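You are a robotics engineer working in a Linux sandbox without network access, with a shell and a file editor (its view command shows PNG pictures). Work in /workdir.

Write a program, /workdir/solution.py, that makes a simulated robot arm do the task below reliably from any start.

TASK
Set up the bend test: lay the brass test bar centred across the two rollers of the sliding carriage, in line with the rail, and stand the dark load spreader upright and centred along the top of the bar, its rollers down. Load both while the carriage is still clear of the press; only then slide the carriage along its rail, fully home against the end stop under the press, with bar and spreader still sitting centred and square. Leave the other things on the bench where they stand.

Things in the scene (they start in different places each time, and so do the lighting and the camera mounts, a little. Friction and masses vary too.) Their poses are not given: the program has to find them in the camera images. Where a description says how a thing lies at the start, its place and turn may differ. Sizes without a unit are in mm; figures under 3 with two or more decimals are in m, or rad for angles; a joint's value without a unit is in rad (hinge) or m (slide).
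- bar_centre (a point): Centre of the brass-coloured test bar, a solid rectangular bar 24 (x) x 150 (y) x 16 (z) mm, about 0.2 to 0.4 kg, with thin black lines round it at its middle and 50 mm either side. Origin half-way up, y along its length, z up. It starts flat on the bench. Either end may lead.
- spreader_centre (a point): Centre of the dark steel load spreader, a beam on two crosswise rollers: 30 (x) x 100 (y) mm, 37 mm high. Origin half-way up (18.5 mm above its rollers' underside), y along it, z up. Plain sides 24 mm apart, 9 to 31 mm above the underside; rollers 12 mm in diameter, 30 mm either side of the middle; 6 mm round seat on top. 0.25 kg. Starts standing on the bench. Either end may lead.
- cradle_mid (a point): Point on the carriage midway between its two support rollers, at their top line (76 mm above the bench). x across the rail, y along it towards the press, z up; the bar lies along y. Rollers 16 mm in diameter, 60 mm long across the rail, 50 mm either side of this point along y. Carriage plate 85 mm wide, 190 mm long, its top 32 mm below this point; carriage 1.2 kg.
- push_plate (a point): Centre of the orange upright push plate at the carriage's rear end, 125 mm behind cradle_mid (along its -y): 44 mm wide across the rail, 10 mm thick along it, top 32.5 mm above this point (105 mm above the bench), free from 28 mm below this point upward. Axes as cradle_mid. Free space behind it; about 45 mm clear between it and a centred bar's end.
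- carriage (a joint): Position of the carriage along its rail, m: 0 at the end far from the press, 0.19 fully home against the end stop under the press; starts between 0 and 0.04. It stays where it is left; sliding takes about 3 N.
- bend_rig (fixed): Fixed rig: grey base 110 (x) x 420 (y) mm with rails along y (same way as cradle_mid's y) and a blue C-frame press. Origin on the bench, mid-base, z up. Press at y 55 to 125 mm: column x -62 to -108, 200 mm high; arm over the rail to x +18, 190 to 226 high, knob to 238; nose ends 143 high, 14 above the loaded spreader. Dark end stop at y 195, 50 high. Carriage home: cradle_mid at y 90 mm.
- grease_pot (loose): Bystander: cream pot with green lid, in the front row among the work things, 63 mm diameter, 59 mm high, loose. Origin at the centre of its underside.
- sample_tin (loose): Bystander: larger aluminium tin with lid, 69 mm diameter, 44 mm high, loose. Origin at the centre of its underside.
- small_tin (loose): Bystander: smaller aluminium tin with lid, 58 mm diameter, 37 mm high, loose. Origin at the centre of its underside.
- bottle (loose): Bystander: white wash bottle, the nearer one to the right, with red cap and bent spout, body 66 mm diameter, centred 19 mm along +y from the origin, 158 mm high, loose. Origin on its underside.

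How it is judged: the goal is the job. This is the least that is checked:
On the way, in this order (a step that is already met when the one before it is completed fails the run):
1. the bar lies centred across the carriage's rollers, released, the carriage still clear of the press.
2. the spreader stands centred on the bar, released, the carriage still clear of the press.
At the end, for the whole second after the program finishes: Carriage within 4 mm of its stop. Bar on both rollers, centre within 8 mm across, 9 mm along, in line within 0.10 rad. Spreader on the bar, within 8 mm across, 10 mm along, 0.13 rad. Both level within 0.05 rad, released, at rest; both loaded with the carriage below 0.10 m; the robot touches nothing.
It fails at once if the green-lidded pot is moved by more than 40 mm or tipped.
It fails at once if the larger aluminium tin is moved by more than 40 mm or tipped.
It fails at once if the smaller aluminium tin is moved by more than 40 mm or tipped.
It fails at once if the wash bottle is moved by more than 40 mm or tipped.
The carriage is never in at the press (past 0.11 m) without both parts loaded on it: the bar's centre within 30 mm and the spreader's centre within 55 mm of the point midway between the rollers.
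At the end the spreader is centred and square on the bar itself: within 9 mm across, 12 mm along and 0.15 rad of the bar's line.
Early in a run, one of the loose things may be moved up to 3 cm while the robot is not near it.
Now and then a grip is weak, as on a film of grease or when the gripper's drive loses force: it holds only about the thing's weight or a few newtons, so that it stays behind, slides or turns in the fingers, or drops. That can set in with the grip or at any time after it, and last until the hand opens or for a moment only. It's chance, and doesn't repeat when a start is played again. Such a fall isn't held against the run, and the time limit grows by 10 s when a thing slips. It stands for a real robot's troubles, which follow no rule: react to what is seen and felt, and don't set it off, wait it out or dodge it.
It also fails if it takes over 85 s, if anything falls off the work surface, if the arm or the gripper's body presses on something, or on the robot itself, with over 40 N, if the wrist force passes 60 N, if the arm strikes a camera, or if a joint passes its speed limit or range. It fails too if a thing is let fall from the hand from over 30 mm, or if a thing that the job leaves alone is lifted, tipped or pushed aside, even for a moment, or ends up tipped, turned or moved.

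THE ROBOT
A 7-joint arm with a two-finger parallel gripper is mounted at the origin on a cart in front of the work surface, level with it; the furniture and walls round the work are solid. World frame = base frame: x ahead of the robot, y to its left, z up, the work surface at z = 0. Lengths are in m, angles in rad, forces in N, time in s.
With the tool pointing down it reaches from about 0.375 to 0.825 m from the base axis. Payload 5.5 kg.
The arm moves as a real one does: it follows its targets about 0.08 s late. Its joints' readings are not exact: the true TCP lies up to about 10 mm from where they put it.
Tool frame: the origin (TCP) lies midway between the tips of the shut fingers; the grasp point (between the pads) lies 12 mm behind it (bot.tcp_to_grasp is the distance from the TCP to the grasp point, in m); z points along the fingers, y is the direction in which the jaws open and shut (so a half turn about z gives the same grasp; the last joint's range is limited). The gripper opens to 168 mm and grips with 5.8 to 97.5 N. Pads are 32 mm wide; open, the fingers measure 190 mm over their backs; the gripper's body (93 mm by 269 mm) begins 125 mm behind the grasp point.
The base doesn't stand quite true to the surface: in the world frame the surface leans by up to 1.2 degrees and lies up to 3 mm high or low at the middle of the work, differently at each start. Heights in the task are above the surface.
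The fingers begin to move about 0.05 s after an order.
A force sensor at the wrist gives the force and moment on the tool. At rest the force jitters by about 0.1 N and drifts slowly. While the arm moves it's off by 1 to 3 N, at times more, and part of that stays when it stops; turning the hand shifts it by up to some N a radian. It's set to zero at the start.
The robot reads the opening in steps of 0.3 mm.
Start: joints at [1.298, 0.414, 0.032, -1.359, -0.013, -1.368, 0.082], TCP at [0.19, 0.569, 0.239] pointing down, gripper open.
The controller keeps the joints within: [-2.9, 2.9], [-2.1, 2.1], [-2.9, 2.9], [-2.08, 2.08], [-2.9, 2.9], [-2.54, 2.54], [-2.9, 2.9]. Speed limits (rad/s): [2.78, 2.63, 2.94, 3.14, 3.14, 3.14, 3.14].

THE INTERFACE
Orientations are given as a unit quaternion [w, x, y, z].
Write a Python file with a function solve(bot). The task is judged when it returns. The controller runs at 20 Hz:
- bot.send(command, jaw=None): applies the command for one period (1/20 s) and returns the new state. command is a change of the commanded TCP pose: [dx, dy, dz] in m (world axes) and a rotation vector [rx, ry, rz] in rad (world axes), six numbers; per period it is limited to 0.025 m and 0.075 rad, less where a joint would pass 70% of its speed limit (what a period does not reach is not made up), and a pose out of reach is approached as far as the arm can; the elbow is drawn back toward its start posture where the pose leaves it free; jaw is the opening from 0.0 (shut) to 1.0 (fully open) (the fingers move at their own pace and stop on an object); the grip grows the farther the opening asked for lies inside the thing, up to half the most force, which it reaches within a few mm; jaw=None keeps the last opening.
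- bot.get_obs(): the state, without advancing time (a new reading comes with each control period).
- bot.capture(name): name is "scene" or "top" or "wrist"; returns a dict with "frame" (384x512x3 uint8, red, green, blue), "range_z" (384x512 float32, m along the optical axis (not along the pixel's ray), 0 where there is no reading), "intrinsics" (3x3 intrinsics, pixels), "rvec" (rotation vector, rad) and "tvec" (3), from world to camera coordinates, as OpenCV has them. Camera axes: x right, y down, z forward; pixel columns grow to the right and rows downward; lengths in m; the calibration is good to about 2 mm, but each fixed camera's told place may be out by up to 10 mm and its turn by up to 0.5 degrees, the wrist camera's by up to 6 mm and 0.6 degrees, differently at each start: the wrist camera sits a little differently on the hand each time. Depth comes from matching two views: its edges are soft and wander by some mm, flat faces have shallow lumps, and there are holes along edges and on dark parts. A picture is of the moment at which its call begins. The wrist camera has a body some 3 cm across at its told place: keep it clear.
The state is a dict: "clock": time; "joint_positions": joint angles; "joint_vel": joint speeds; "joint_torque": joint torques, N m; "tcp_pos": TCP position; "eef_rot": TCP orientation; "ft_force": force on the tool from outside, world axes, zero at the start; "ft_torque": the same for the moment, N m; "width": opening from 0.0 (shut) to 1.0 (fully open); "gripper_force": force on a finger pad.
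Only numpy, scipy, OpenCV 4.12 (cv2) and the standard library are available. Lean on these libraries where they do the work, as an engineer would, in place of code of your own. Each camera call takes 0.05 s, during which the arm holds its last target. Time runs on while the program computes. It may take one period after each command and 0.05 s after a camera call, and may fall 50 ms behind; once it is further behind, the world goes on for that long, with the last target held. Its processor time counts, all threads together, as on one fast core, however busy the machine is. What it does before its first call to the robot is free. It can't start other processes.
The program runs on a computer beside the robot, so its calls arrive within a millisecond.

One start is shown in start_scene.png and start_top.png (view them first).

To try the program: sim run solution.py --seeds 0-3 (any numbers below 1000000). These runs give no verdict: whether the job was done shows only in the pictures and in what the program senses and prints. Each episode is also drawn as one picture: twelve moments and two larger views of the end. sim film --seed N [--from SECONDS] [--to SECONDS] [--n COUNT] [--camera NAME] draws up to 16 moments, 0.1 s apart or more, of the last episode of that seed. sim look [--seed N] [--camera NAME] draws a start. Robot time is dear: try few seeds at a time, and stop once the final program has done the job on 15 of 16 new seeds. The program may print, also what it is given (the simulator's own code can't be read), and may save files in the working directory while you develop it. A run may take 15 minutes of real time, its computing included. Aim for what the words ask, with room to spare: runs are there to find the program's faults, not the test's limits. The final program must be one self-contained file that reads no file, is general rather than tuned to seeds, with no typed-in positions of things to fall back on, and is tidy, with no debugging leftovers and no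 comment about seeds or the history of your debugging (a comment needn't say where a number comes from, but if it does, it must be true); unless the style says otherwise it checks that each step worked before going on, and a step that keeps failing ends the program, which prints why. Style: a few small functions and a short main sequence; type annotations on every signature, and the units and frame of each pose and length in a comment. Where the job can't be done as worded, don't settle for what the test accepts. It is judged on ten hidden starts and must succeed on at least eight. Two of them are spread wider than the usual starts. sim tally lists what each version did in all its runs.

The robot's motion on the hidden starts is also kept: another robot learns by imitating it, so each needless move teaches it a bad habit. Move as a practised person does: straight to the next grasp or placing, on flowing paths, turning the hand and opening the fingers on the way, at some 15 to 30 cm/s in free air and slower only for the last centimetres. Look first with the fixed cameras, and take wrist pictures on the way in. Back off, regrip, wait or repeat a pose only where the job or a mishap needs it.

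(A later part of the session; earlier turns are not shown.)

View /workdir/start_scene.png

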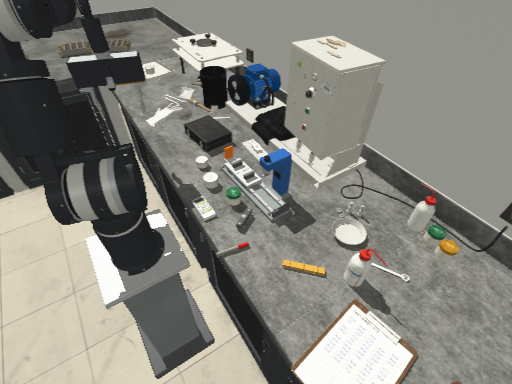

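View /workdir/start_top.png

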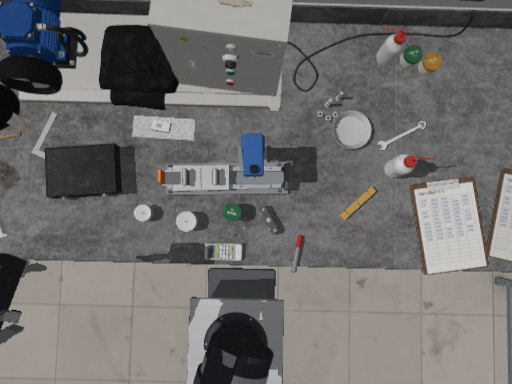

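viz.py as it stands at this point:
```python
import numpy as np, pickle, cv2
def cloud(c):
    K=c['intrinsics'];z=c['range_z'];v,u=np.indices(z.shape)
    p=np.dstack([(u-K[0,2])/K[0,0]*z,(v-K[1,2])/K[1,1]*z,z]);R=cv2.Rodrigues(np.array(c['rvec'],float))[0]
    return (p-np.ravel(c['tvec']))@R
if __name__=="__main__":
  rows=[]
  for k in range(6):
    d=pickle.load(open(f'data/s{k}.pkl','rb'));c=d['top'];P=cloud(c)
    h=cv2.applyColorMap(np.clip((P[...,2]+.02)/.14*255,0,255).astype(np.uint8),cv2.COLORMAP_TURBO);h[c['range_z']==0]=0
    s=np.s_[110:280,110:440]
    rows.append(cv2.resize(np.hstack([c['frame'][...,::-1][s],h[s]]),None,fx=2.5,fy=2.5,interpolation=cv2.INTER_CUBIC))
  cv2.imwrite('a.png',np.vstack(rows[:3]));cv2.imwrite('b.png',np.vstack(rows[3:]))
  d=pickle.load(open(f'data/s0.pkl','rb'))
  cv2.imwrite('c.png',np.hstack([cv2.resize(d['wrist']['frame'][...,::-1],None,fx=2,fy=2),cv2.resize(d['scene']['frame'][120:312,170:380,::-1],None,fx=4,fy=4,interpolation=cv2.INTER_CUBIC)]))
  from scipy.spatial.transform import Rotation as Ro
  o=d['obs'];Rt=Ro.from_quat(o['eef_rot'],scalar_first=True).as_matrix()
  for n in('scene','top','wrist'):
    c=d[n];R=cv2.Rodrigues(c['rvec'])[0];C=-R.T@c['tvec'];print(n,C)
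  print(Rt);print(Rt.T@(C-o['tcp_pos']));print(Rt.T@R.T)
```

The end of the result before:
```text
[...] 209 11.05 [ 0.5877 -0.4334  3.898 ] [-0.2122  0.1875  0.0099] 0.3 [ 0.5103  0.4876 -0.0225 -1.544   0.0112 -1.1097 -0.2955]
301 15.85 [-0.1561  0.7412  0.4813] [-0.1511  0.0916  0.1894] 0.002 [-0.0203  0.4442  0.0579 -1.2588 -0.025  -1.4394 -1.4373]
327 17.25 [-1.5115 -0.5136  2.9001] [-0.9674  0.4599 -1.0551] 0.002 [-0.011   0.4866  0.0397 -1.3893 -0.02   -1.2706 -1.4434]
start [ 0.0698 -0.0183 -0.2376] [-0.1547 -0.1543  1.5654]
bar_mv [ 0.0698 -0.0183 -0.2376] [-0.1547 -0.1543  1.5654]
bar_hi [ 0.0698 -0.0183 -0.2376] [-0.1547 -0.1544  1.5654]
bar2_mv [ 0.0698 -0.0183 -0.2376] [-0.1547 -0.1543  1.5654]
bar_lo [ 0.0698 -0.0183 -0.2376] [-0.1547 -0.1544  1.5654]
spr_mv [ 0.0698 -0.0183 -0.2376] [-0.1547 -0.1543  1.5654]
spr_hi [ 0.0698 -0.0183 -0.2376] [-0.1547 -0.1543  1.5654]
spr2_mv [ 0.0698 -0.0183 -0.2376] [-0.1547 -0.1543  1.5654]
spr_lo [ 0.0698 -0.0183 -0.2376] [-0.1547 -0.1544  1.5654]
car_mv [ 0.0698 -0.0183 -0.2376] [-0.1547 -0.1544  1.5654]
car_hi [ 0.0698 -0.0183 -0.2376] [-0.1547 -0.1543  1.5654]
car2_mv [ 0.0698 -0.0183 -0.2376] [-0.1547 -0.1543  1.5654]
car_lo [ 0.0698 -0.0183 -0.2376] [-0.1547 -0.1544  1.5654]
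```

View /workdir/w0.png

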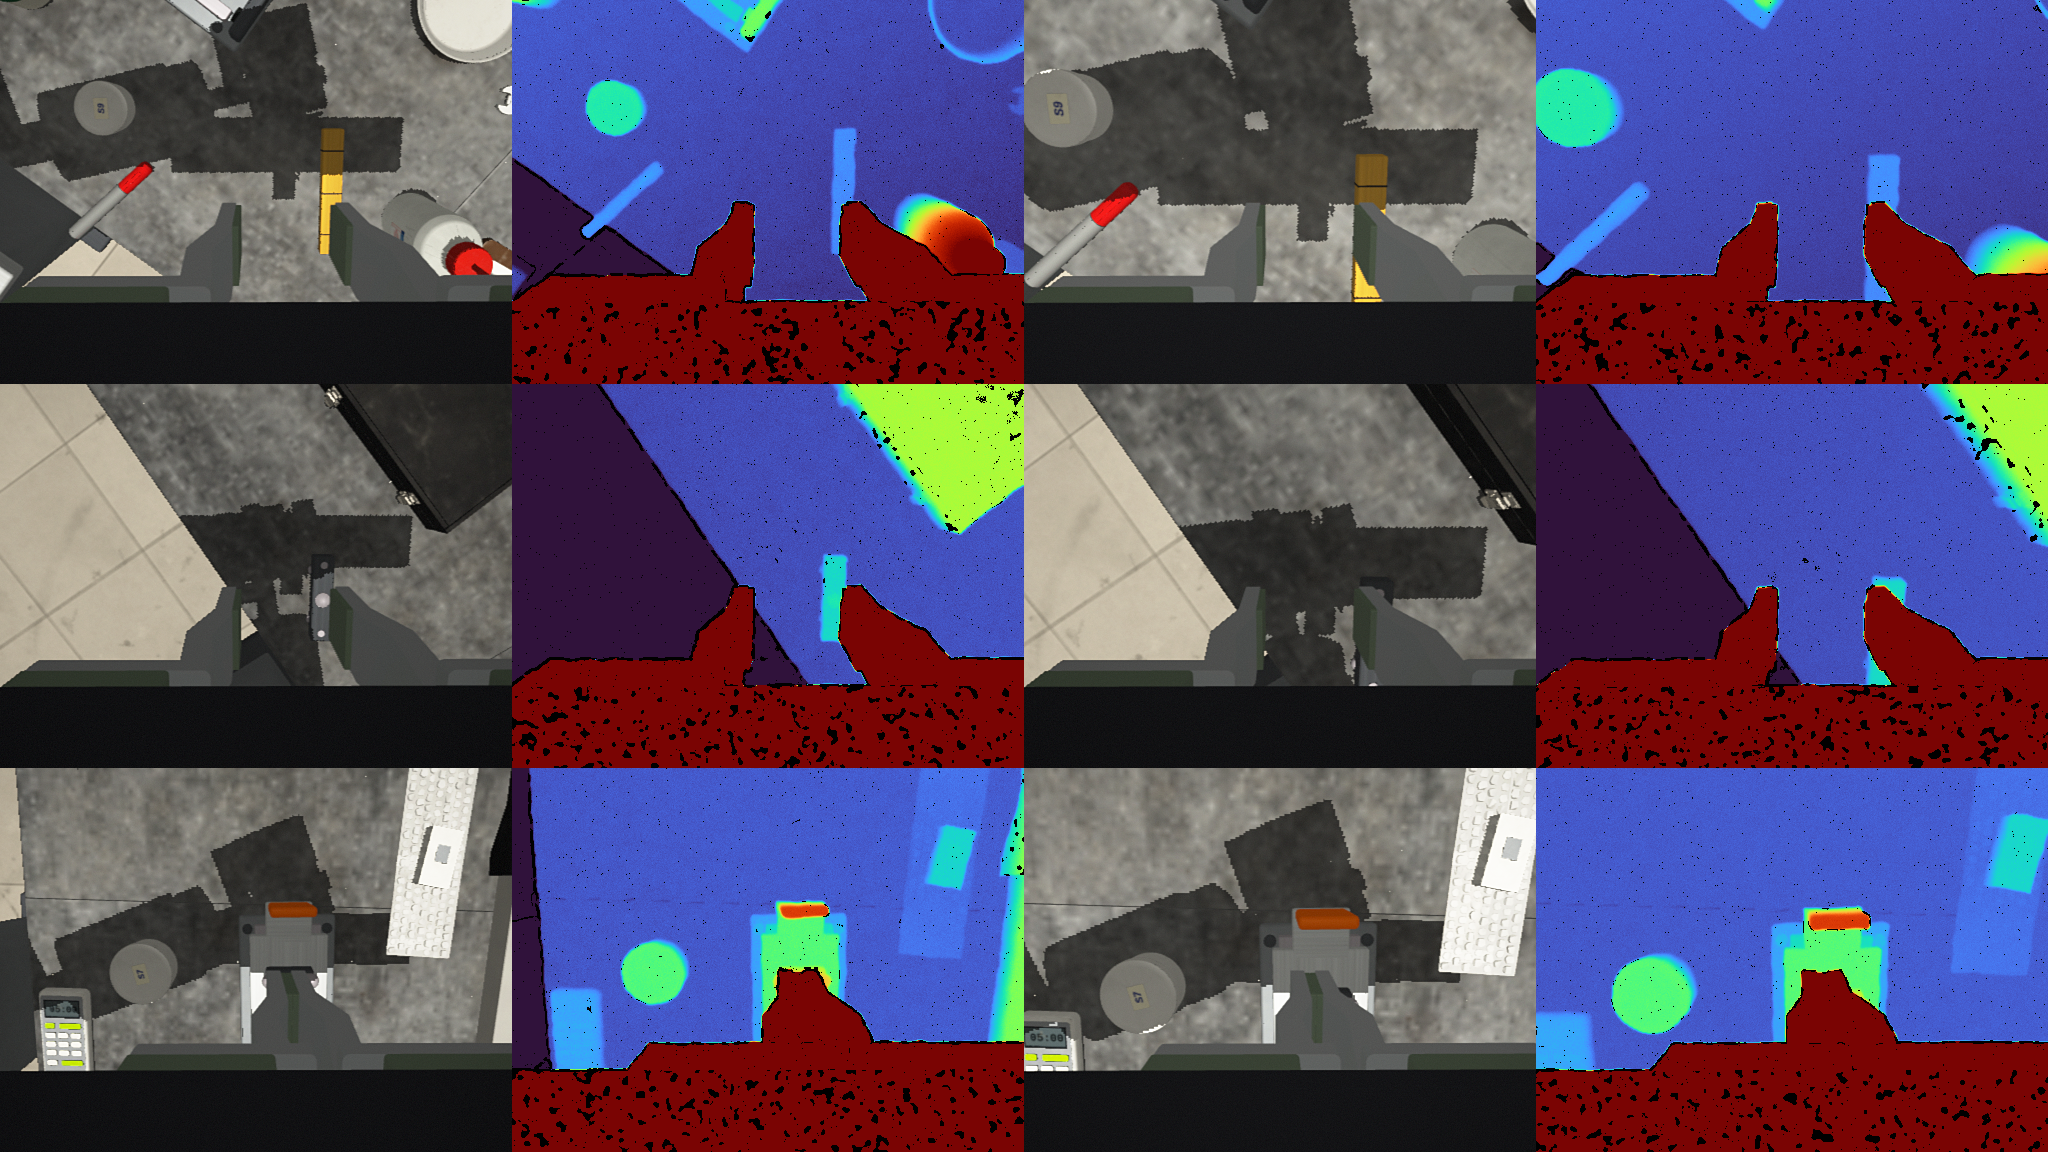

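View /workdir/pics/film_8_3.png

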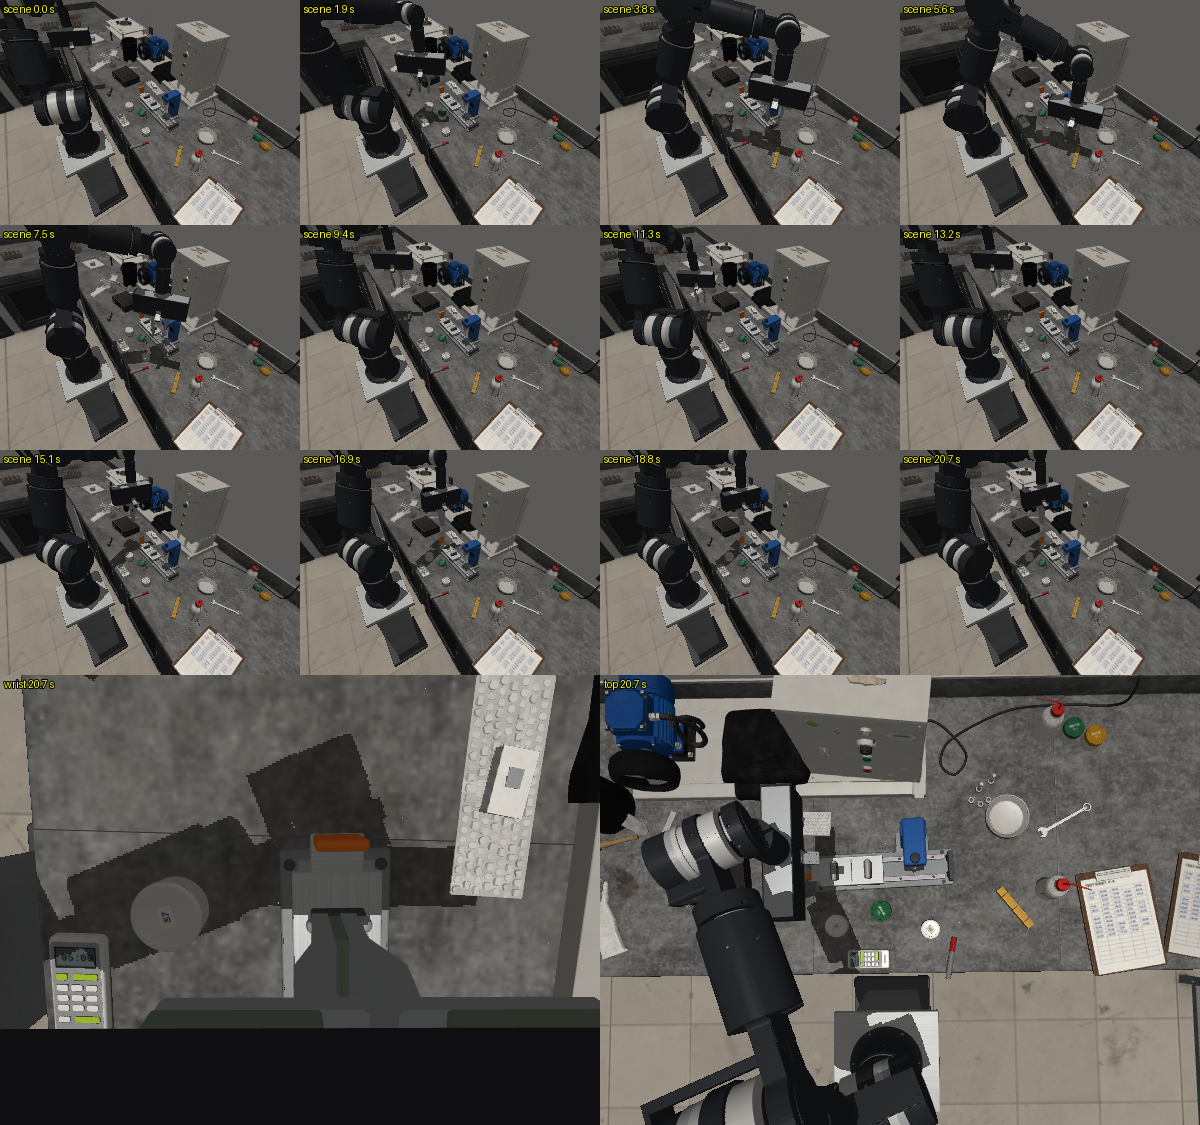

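```bash
cd /workdir; cat > v3.py <<'E'
import numpy as np, pickle, cv2
from viz import cloud
from scipy.spatial.transform import Rotation as Ro
np.set_printoptions(precision=2,suppress=True,linewidth=160)
def tool(o,c):
    Rt=Ro.from_quat(o['eef_rot'],scalar_first=True).as_matrix();return (cloud(c)-o['tcp_pos'])@Rt
log,shots=pickle.load(open(f'data/e1.pkl','rb'))
for i in list(range(58,120,2))+list(range(180,212,2)):
    c,o=log[i];R=Ro.from_quat(o['eef_rot'],scalar_first=True)*(Ro.from_euler('z',c[3])*Ro.from_euler('x',np.pi)).inv();print(i,(o['tcp_pos']-c[:3])*1e3,R.as_rotvec()*1e3,o['ft_force'])
S={t:(o,c) for t,o,c in shots};ims=[]
for t in('start','bar_hi','car_hi'):
    T=tool(*S[t])*1e3;m=(S[t][1]['range_z']>0)&(T[...,2]<15);p=T[m];col=S[t][1]['frame'][m]
    im=np.full((400,1100,3),255,np.uint8)
    im[np.clip((p[:,2]*2+360).astype(int),0,399),np.clip((p[:,1]*2+350).astype(int),0,699)]=col
    im[np.clip((p[:,2]*2+360).astype(int),0,399),np.clip((p[:,0]*2+900).astype(int),700,1099)]=col
    for z in range(0,-180,-20): cv2.line(im,(0,360+2*z),(1100,360+2*z),(0,0,255))
    for y in range(-160,170,20): cv2.line(im,(350+2*y,0),(350+2*y,400),(255,0,0) if y else (0,200,0))
    for y in range(-80,90,20): cv2.line(im,(900+2*y,0),(900+2*y,400),(255,0,0) if y else (0,200,0))
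    ims.append(im)
cv2.imwrite('a.png',np.vstack(ims))
ims=[cv2.resize(np.clip(pickle.load(open(f'data/s{k}.pkl','rb'))['wrist']['frame'][180:320,:,::-1]*2.,0,255).astype(np.uint8),None,fx=2,fy=2) for k in range(6)]
cv2.imwrite('b.png',np.hstack([np.vstack(ims[:3]),np.vstack(ims[3:])]))
E
python3 v3.py
```

View /workdir/w1.png

View /workdir/a.png

View /workdir/b.png

```text
58 [-0.37  1.43  0.18] [ 2.52  0.21 -1.01] [-0.02 -0.1  -0.24]
60 [ 0.12  1.69 -0.12] [2.16 0.93 0.59] [-0.2  -0.24  0.13]
62 [ 0.83  1.59 -0.22] [0.65 0.89 2.87] [ 0.15 -0.29 -0.22]
64 [1.56 1.53 0.42] [ 0.48 -0.56  2.22] [ 0.2  -0.05  0.17]
66 [0.98 0.99 0.9 ] [ 0.79 -0.97  1.26] [0.16 0.03 0.05]
68 [0.21 0.35 2.68] [0.2  0.07 0.36] [ 0.44 -0.59  0.53]
70 [-1.47  0.05  6.4 ] [-0.38  3.36  0.49] [-0.72 -0.01  1.21]
72 [-0.29  0.4  11.52] [ 1.44 -1.51  0.36] [-0.63  0.15  2.67]
74 [ 0.19 -0.21 15.72] [ 0.99 -3.94 -0.97] [0.78 0.41 1.67]
76 [ 0.23 -1.32 17.98] [-1.57 -3.86 -0.89] [ 2.02 -1.24 -0.31]
78 [-0.12 -1.36 18.3 ] [-1.91 -2.73 -0.7 ] [-1.28  0.32  0.65]
80 [-0.58 -1.42 16.85] [-2.29 -1.39 -0.53] [0.44 0.3  0.03]
82 [-1.05 -1.52 13.8 ] [-2.76  0.08 -0.44] [-0.74  0.09 -1.4 ]
84 [-1.3  -1.26  8.45] [-2.66  2.11 -0.23] [-1.11  0.84  1.71]
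86 [ 0.89 -0.25  6.63] [-0.42 -2.67 -0.14] [0.64 0.04 0.03]
88 [-0.47 -0.25  1.94] [-0.9   0.78 -0.05] [-0.3  -0.48 -0.47]
90 [-0.34 -0.05  0.27] [-0.71  1.14  0.09] [ 0.07  0.07 -0.06]
92 [-0.02  0.3   0.14] [-0.05  0.88  0.32] [ 0.03 -0.12 -0.01]
94 [ 0.09  0.7  -0.04] [0.56 1.05 0.71] [ 0.04 -0.09 -0.32]
96 [-0.35  0.78 -0.5 ] [ 0.79  1.83 -0.08] [0.16 0.02 0.06]
98 [ 0.21  0.44 -3.21] [ 0.4   0.03 -0.28] [-0.03  0.01 -0.73]
100 [ -1.55  -0.21 -10.32] [-0.66  2.48 -0.41] [-0.68 -0.5  -2.34]
102 [ -2.56  -0.5  -15.98] [-1.41  5.08 -0.42] [-1.05  0.3  -1.7 ]
104 [ -1.49  -0.21 -19.11] [-0.77  2.93 -0.31] [-0.32  0.61 -1.84]
106 [ -0.77   0.09 -19.47] [ 0.11  0.72 -0.11] [ 1.   -0.58 -0.33]
108 [  0.11   0.43 -16.71] [ 1.18 -2.07  0.13] [-0.68 -1.2   0.77]
110 [  0.94   0.7  -11.55] [ 2.08 -4.61  0.3 ] [-0.69 -0.36  0.62]
112 [ 1.5   0.84 -5.45] [ 2.56 -6.14  0.34] [-1.07  0.31  2.76]
114 [ 1.27  0.71 -0.51] [ 2.16 -5.14  0.22] [-0.17  0.52  1.39]
116 [0.44 0.42 0.7 ] [ 1.11 -2.15  0.02] [-0.44 -0.59 -0.22]
118 [0.31 0.33 0.63] [ 0.64 -1.12 -0.06] [ 0.09  0.14 -0.11]
180 [-0.33  1.    0.58] [ 0.07 -0.13  1.88] [ 0.02 -0.37 -0.1 ]
182 [-0.49  1.76  0.52] [ 0.04 -0.07  2.77] [ 0.06 -0.65 -0.06]
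184 [-0.5   2.24  0.45] [ 0.08 -0.03  3.43] [-0.04 -0.14  0.1 ]
186 [-0.13  1.87  0.39] [ 0.03 -0.05  2.63] [ 0.06 -0.37  0.02]
188 [0.48 1.05 0.42] [ 0.04 -0.03  0.96] [-0.13 -0.21 -0.16]
190 [0.67 0.69 2.49] [-0.12  0.04  0.28] [ 0.32 -0.06  0.9 ]
192 [-0.35  0.03  6.71] [-0.98  1.8   0.15] [-0.39 -0.24  0.73]
194 [ 0.31  0.34 11.75] [ 0.9  -1.73  0.07] [-0.02 -1.33  1.77]
196 [ 0.54  0.4  15.4 ] [ 1.39 -2.81 -0.04] [ 0.04 -0.44  0.96]
198 [ 0.57  0.15 17.22] [ 0.68 -2.01 -0.41] [-0.32  0.16  0.7 ]
200 [ 0.81 -1.03 17.54] [-0.93 -1.58 -1.36] [ 0.6   0.41 -0.5 ]
202 [ 0.54 -1.58 16.1 ] [-1.67 -0.55 -1.76] [ 1.04  0.21 -1.53]
204 [ 0.07 -1.71 12.99] [-2.17  0.74 -1.61] [ 0.65  0.68 -0.91]
206 [-0.4  -1.41  7.59] [-2.13  2.61 -1.2 ] [-0.25 -0.26  1.63]
208 [ 1.29 -0.3   6.21] [ 0.33 -1.85 -1.1 ] [ 0.39 -0.02 -0.47]
210 [-0.05 -0.48  1.78] [-0.81  0.65 -0.61] [-1.01 -0.11 -1.01]
```

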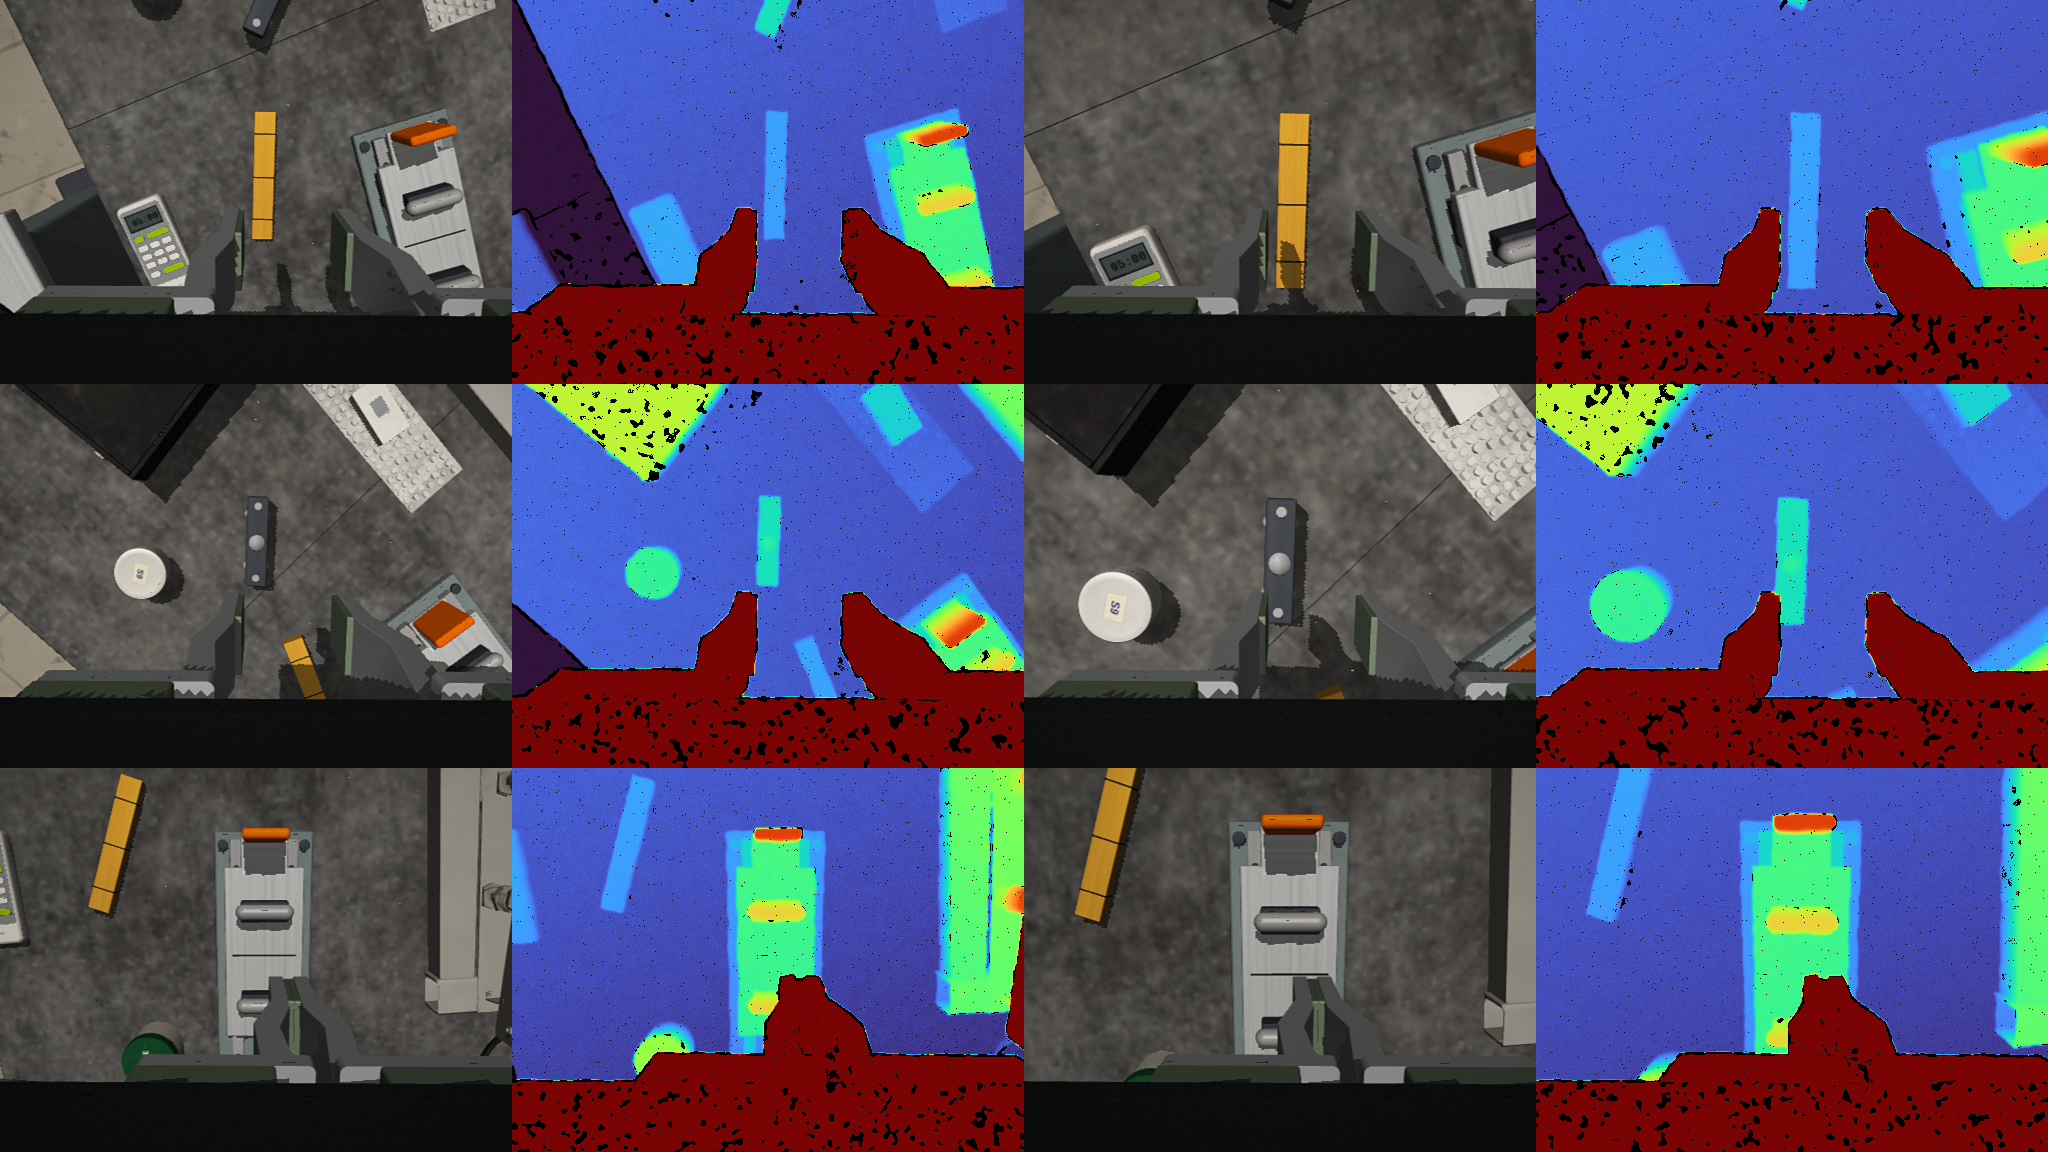

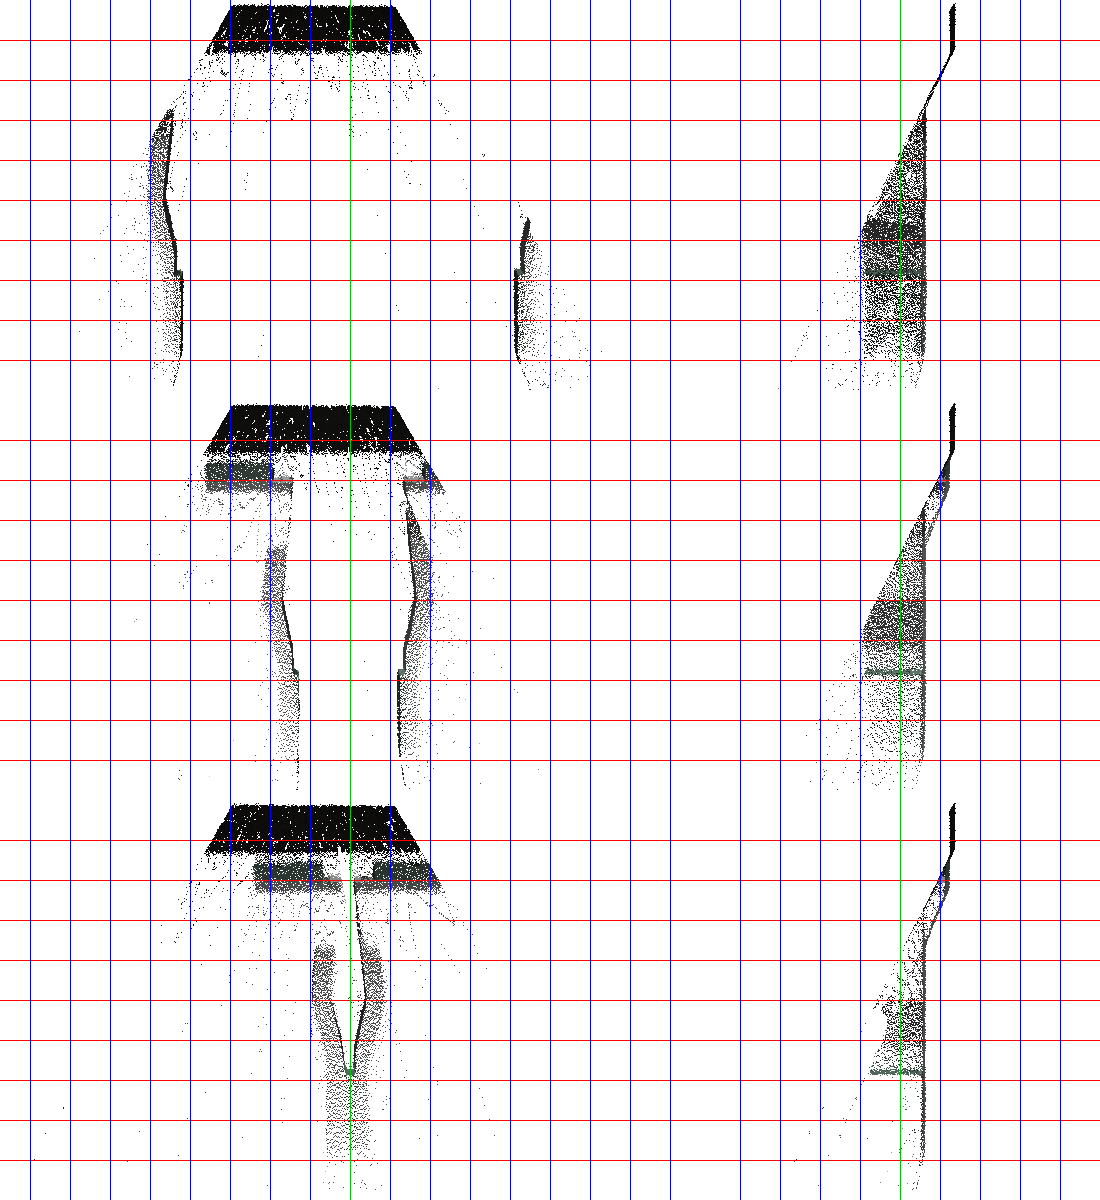

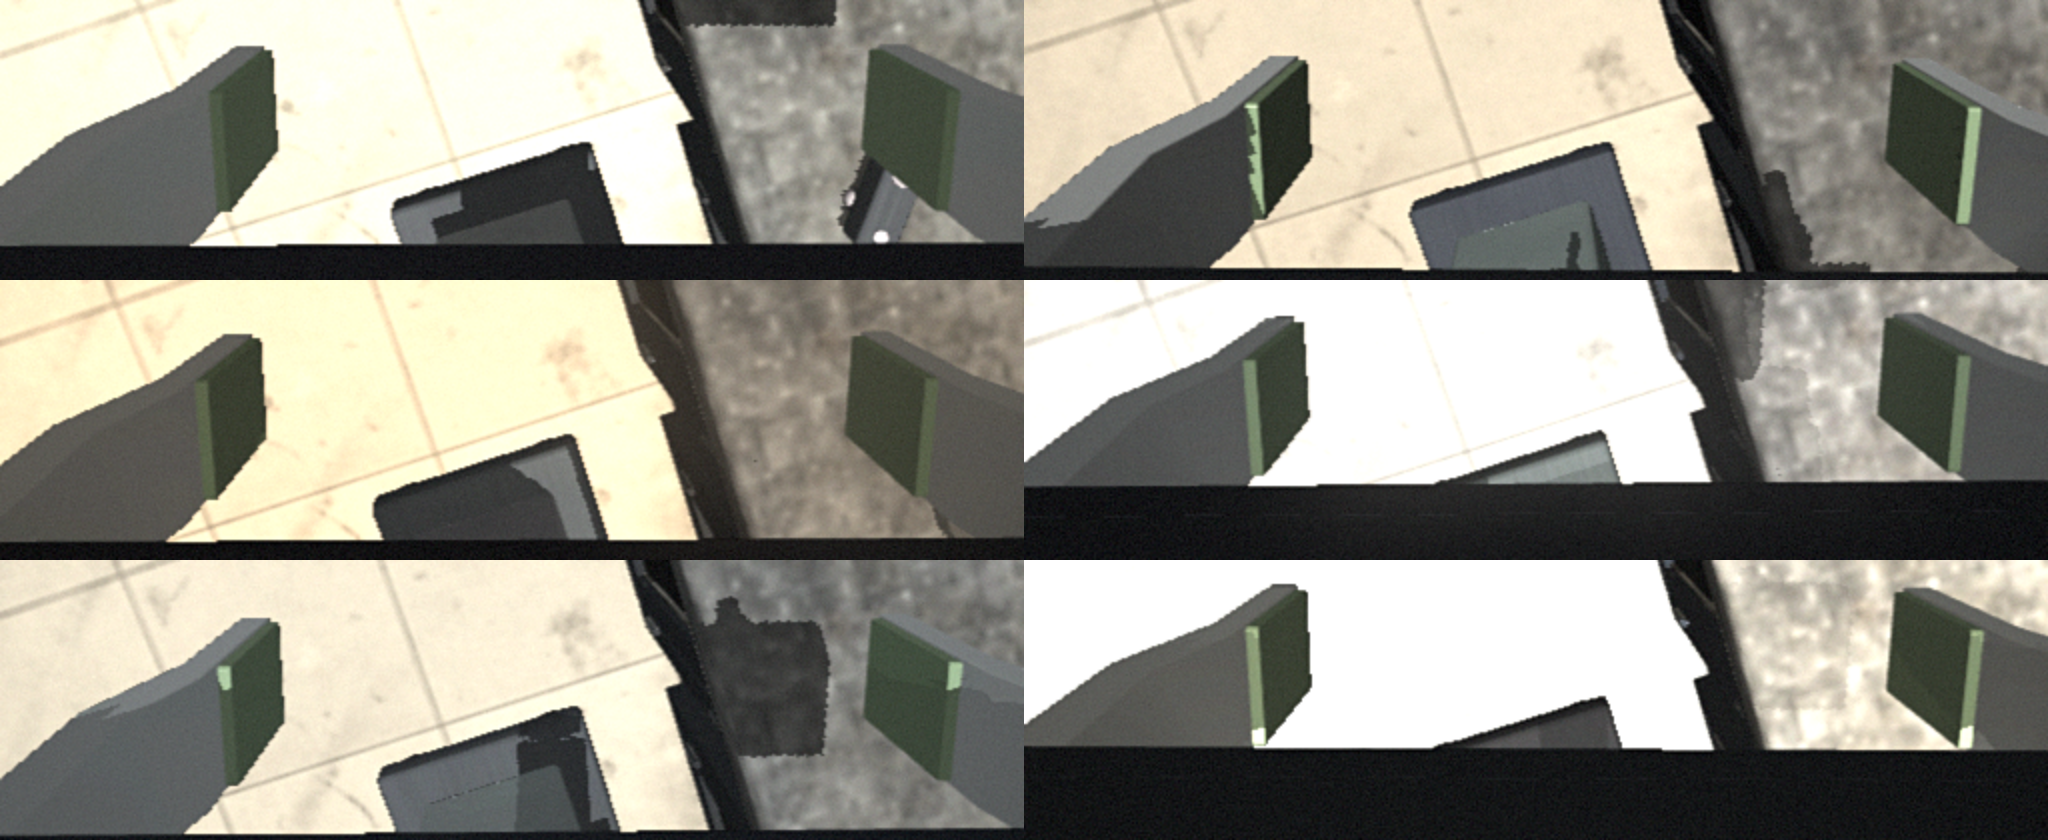

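```bash
cd /workdir; cat > v4.py <<'E'
import numpy as np, pickle, cv2, scipy,time
from viz import cloud
from scipy.optimize import least_squares
from scipy.spatial.transform import Rotation as Ro
print(scipy.__version__)
np.set_printoptions(precision=2,suppress=True,linewidth=160)
def tool(o,c):
    Rt=Ro.from_quat(o['eef_rot'],scalar_first=True).as_matrix();return (cloud(c)-o['tcp_pos'])@Rt*[1,-1,-1]
def sd(p,half):
    y=abs(p[:,1])-half
    def box(c,h):
        d=abs(np.c_[p[:,0],y,p[:,2]]-c)-h;return np.linalg.norm(np.maximum(d,0),axis=1)+np.minimum(d.max(1),0)
    return np.minimum(box([0,1.5,22.5],[16,1.5,22.5]),box([0,7,26],[16,4,26]))
def cal(o,c):
    T=tool(o,c)*1e3;half=o['width']*84
    p=T[c['range_z']>0];p=p[(sd(p,half)<9)]
    x=np.zeros(4)
    for fs in(2,.5):
        f=lambda x:Ro.from_rotvec([0,0,x[3]/100]).apply(p)+x[:3]
        q=f(x);k=(q[:,2]<50)&(q[:,2]>5)
        r=least_squares(lambda x:sd(f(x)[k],half),x,loss='cauchy',f_scale=fs);x=r.x
    q=f(x);k=(abs(q[:,0])<8)&(q[:,2]>10)&(q[:,2]<38)
    return x,q,np.median(q[k&(q[:,1]>0),1])-np.median(q[k&(q[:,1]<0),1])-2*half
im=np.full((700,1500,3),255,np.uint8)
for k in range(6):
    d=pickle.load(open(f'data/s{k}.pkl','rb'));x,q,g=cal(d['obs'],d['wrist']);print(k,x,g)
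    m=abs(q[:,0])<10
    for s,cl in((1,(255,0,0)),(-1,(0,0,255))):
        u=q[m&(q[:,1]*s>0)];im[np.clip(600-u[:,2]*9,0,699).astype(int),np.clip((abs(u[:,1])-80)*9+k*120,0,1499).astype(int)]=cl
    u=q;im[np.clip(600-u[:,2]*9,0,699).astype(int),np.clip(u[:,0]*3+820+k*120,0,1499).astype(int)]=0
cv2.imwrite('a.png',im)
im=np.full((1000,1600,3),255,np.uint8)
for k in range(2):
    log,shots=pickle.load(open(f'data/e{k}.pkl','rb'))
    for t,o,c in shots:
        if t in('start','bar_hi','bar_lo','spr_hi'): x,q,g=cal(o,c);print(k,t,x,g)
        if t.endswith(('_scene','_top')) and k==1:
            p=tool(o,c)[c['range_z']>0]*1e3;p=p[(abs(p[:,0])<150)&(abs(p[:,1])<190)&(p[:,2]>0)&(p[:,2]<480)]
            im[(980-p[:,2]*2).astype(int),(320+p[:,0]*2).astype(int)]=0;im[(980-p[:,2]*2).astype(int),(1100+p[:,1]*2).astype(int)]=0
for z in range(0,480,50): cv2.line(im,(0,980-2*z),(1600,980-2*z),(0,0,255))
for y in range(-150,151,50):
    for x0 in(320,1100): cv2.line(im,(x0+2*y,0),(x0+2*y,1000),(255,0,0) if y else (0,200,0))
cv2.imwrite('b.png',im)
S={t:(o,c) for t,o,c in shots};P=cloud(S['car_hi'][1])*1e3
print(P[40:290:4,254,2].round(),P[40:290:4,254,1].round());print(P[120,205:325:2,2].round(),P[120,205:325:2,0].round());print(P[145,205:325:2,2].round(),P[145,205:325:2,0].round());print(P[88,205:325:2,2].round(),P[88,205:325:2,0].round())
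E
python3 v4.py
```

View /workdir/a.png

View /workdir/b.png

```text
1.16.1
0 [-0.39 -1.72 -2.39  0.11] -0.5253514929855214
1 [ 2.19 -5.94 -1.42 -0.3 ] -1.2662675097262763
2 [ 3.12 -0.52 -2.42 -0.41] -1.0253542584870843
3 [ 4.23 -0.63  0.78  0.59] -0.813094451044293
4 [-1.83 -1.72 -0.31 -0.43] -0.9340191854761315
5 [-4.58 -0.22  2.17  0.62] -1.0952294313980815
0 start [-0.21 -1.72 -2.48  0.02] -0.6595992631713443
0 bar_hi [-0.14 -1.98 -2.35 -0.42] -0.7539800553087517
0 bar_lo [-0.19 -1.96 -2.27 -0.19] -0.5319011886548353
0 spr_hi [-0.24 -2.04 -2.42 -0.26] -0.8007235266448873
1 start [ 4.12 -0.58  0.87  0.68] -0.9547090512409113
1 bar_hi [ 4.   -0.74  0.98  0.7 ] -0.23947508469510836
1 bar_lo [ 4.09 -0.74  1.07  0.37] -0.21067723875658118
1 spr_hi [ 3.96 -0.68  0.98  0.58] -0.5963149573103479
[ -8.  -8. 498.  -6.  -7.  65.  98.  97.  67.  37.  37.  35.  36.  36.  35.  36.  34.  35.  36.  36.  37.  35.  35.  48.  57.  66.  65.  67.  59.  34.  35.
  36.  35.  35.  35.  34.  34.  34.  34.  35.  34.  34.  34.  35.  34.  35.  44.  54.  61.  66.  66.  62.  33. 498. 498. 498. 324. 498. 337. 344. 346. 349.
 390.] [ 111.  106.   39.   98.   93.   82.   75.   72.   70.   69.   65.   61.   57.   52.   48.   44.   40.   36.   32.   28.   24.   19.   15.   12.    8.    5.
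    1.   -3.   -8.  -15.  -19.  -23.  -28.  -32.  -37.  -41.  -46.  -50.  -55.  -59.  -64.  -68.  -73.  -77.  -82.  -86.  -88.  -90.  -92.  -95. -100. -105.
 -120.   39.   39.   39.  -28.   39.  -26.  -25.  -26.  -26.   -9.]
[ -7.  -7.  -7.  -9.  -8.  -2.   7.   8.   7.  15.  35.  37.  36.  37.  36.  35.  37.  37.  35.  34.  35.  33.  34.  36.  35.  35.  35.  36.  35.  36.  35.
  36.  36.  37.  35.  35.  35.  37.  36. 498.  35.  36.  35.  37.  36.  35.  36.  37.  36.  33.  12.   8.   7.   4.  -7.  -9.  -9.  -8. -10.  -7.] [548. 550. 552. 554. 557. 560. 563. 565. 567. 570. 574. 576. 578. 580. 583. 585. 587. 589. 591. 593. 595. 597. 599. 602. 604. 606. 608. 610. 612. 614. 617.
 619. 621. 623. 625. 627. 629. 631. 633. 608. 638. 640. 642. 644. 646. 648. 650. 652. 655. 657. 662. 664. 667. 669. 673. 675. 678. 680. 683. 685.]
[ -8.  -7.  -9. -10.  -8.  -0.   7.   6.   8.   8.  22.  36.  36.  36.  37.  52.  63.  66.  67.  69.  69.  67.  66.  67.  67.  65.  69.  67.  67.  66.  67.
  67.  67.  67.  66.  66.  68.  68.  67.  65.  67.  68.  65.  62.  49.  35.  35.  34.  34.  15.   7.   5.   5.  -8.  -7.  -9. -10. -10. -10.  -7.] [544. 547. 549. 551. 554. 557. 560. 562. 564. 567. 570. 573. 575. 578. 580. 583. 585. 588. 590. 592. 594. 596. 598. 600. 602. 604. 606. 608. 610. 612. 614.
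 616. 618. 620. 622. 624. 626. 628. 630. 632. 634. 636. 638. 640. 643. 646. 648. 651. 653. 657. 660. 663. 665. 669. 671. 673. 676. 678. 681. 683.]
[ -8.  -7.  -7.  -7.  -3.   7.   7.   9.  11.   8.   8.   8.  13.  23.  22.  23.  22.  32.  36.  35.  36.  37.  37.  36.  36.  37.  38.  36.  37.  36.  37.
  36.  35.  37.  37.  37.  37.  36.  35.  35.  36.  32.  22.  22.  21.  22.  15.   9.   8.   7.   9.   7.   7.   8.  -5.  -9.  -7. -10.  -7.  -9.] [552. 554. 557. 559. 562. 565. 567. 569. 572. 574. 576. 578. 581. 583. 585. 588. 590. 592. 594. 597. 599. 601. 603. 605. 607. 609. 611. 613. 615. 617. 620.
 622. 624. 626. 628. 630. 632. 634. 636. 638. 640. 643. 646. 648. 650. 652. 655. 658. 660. 662. 664. 667. 669. 671. 675. 678. 680. 683. 685. 687.]
```

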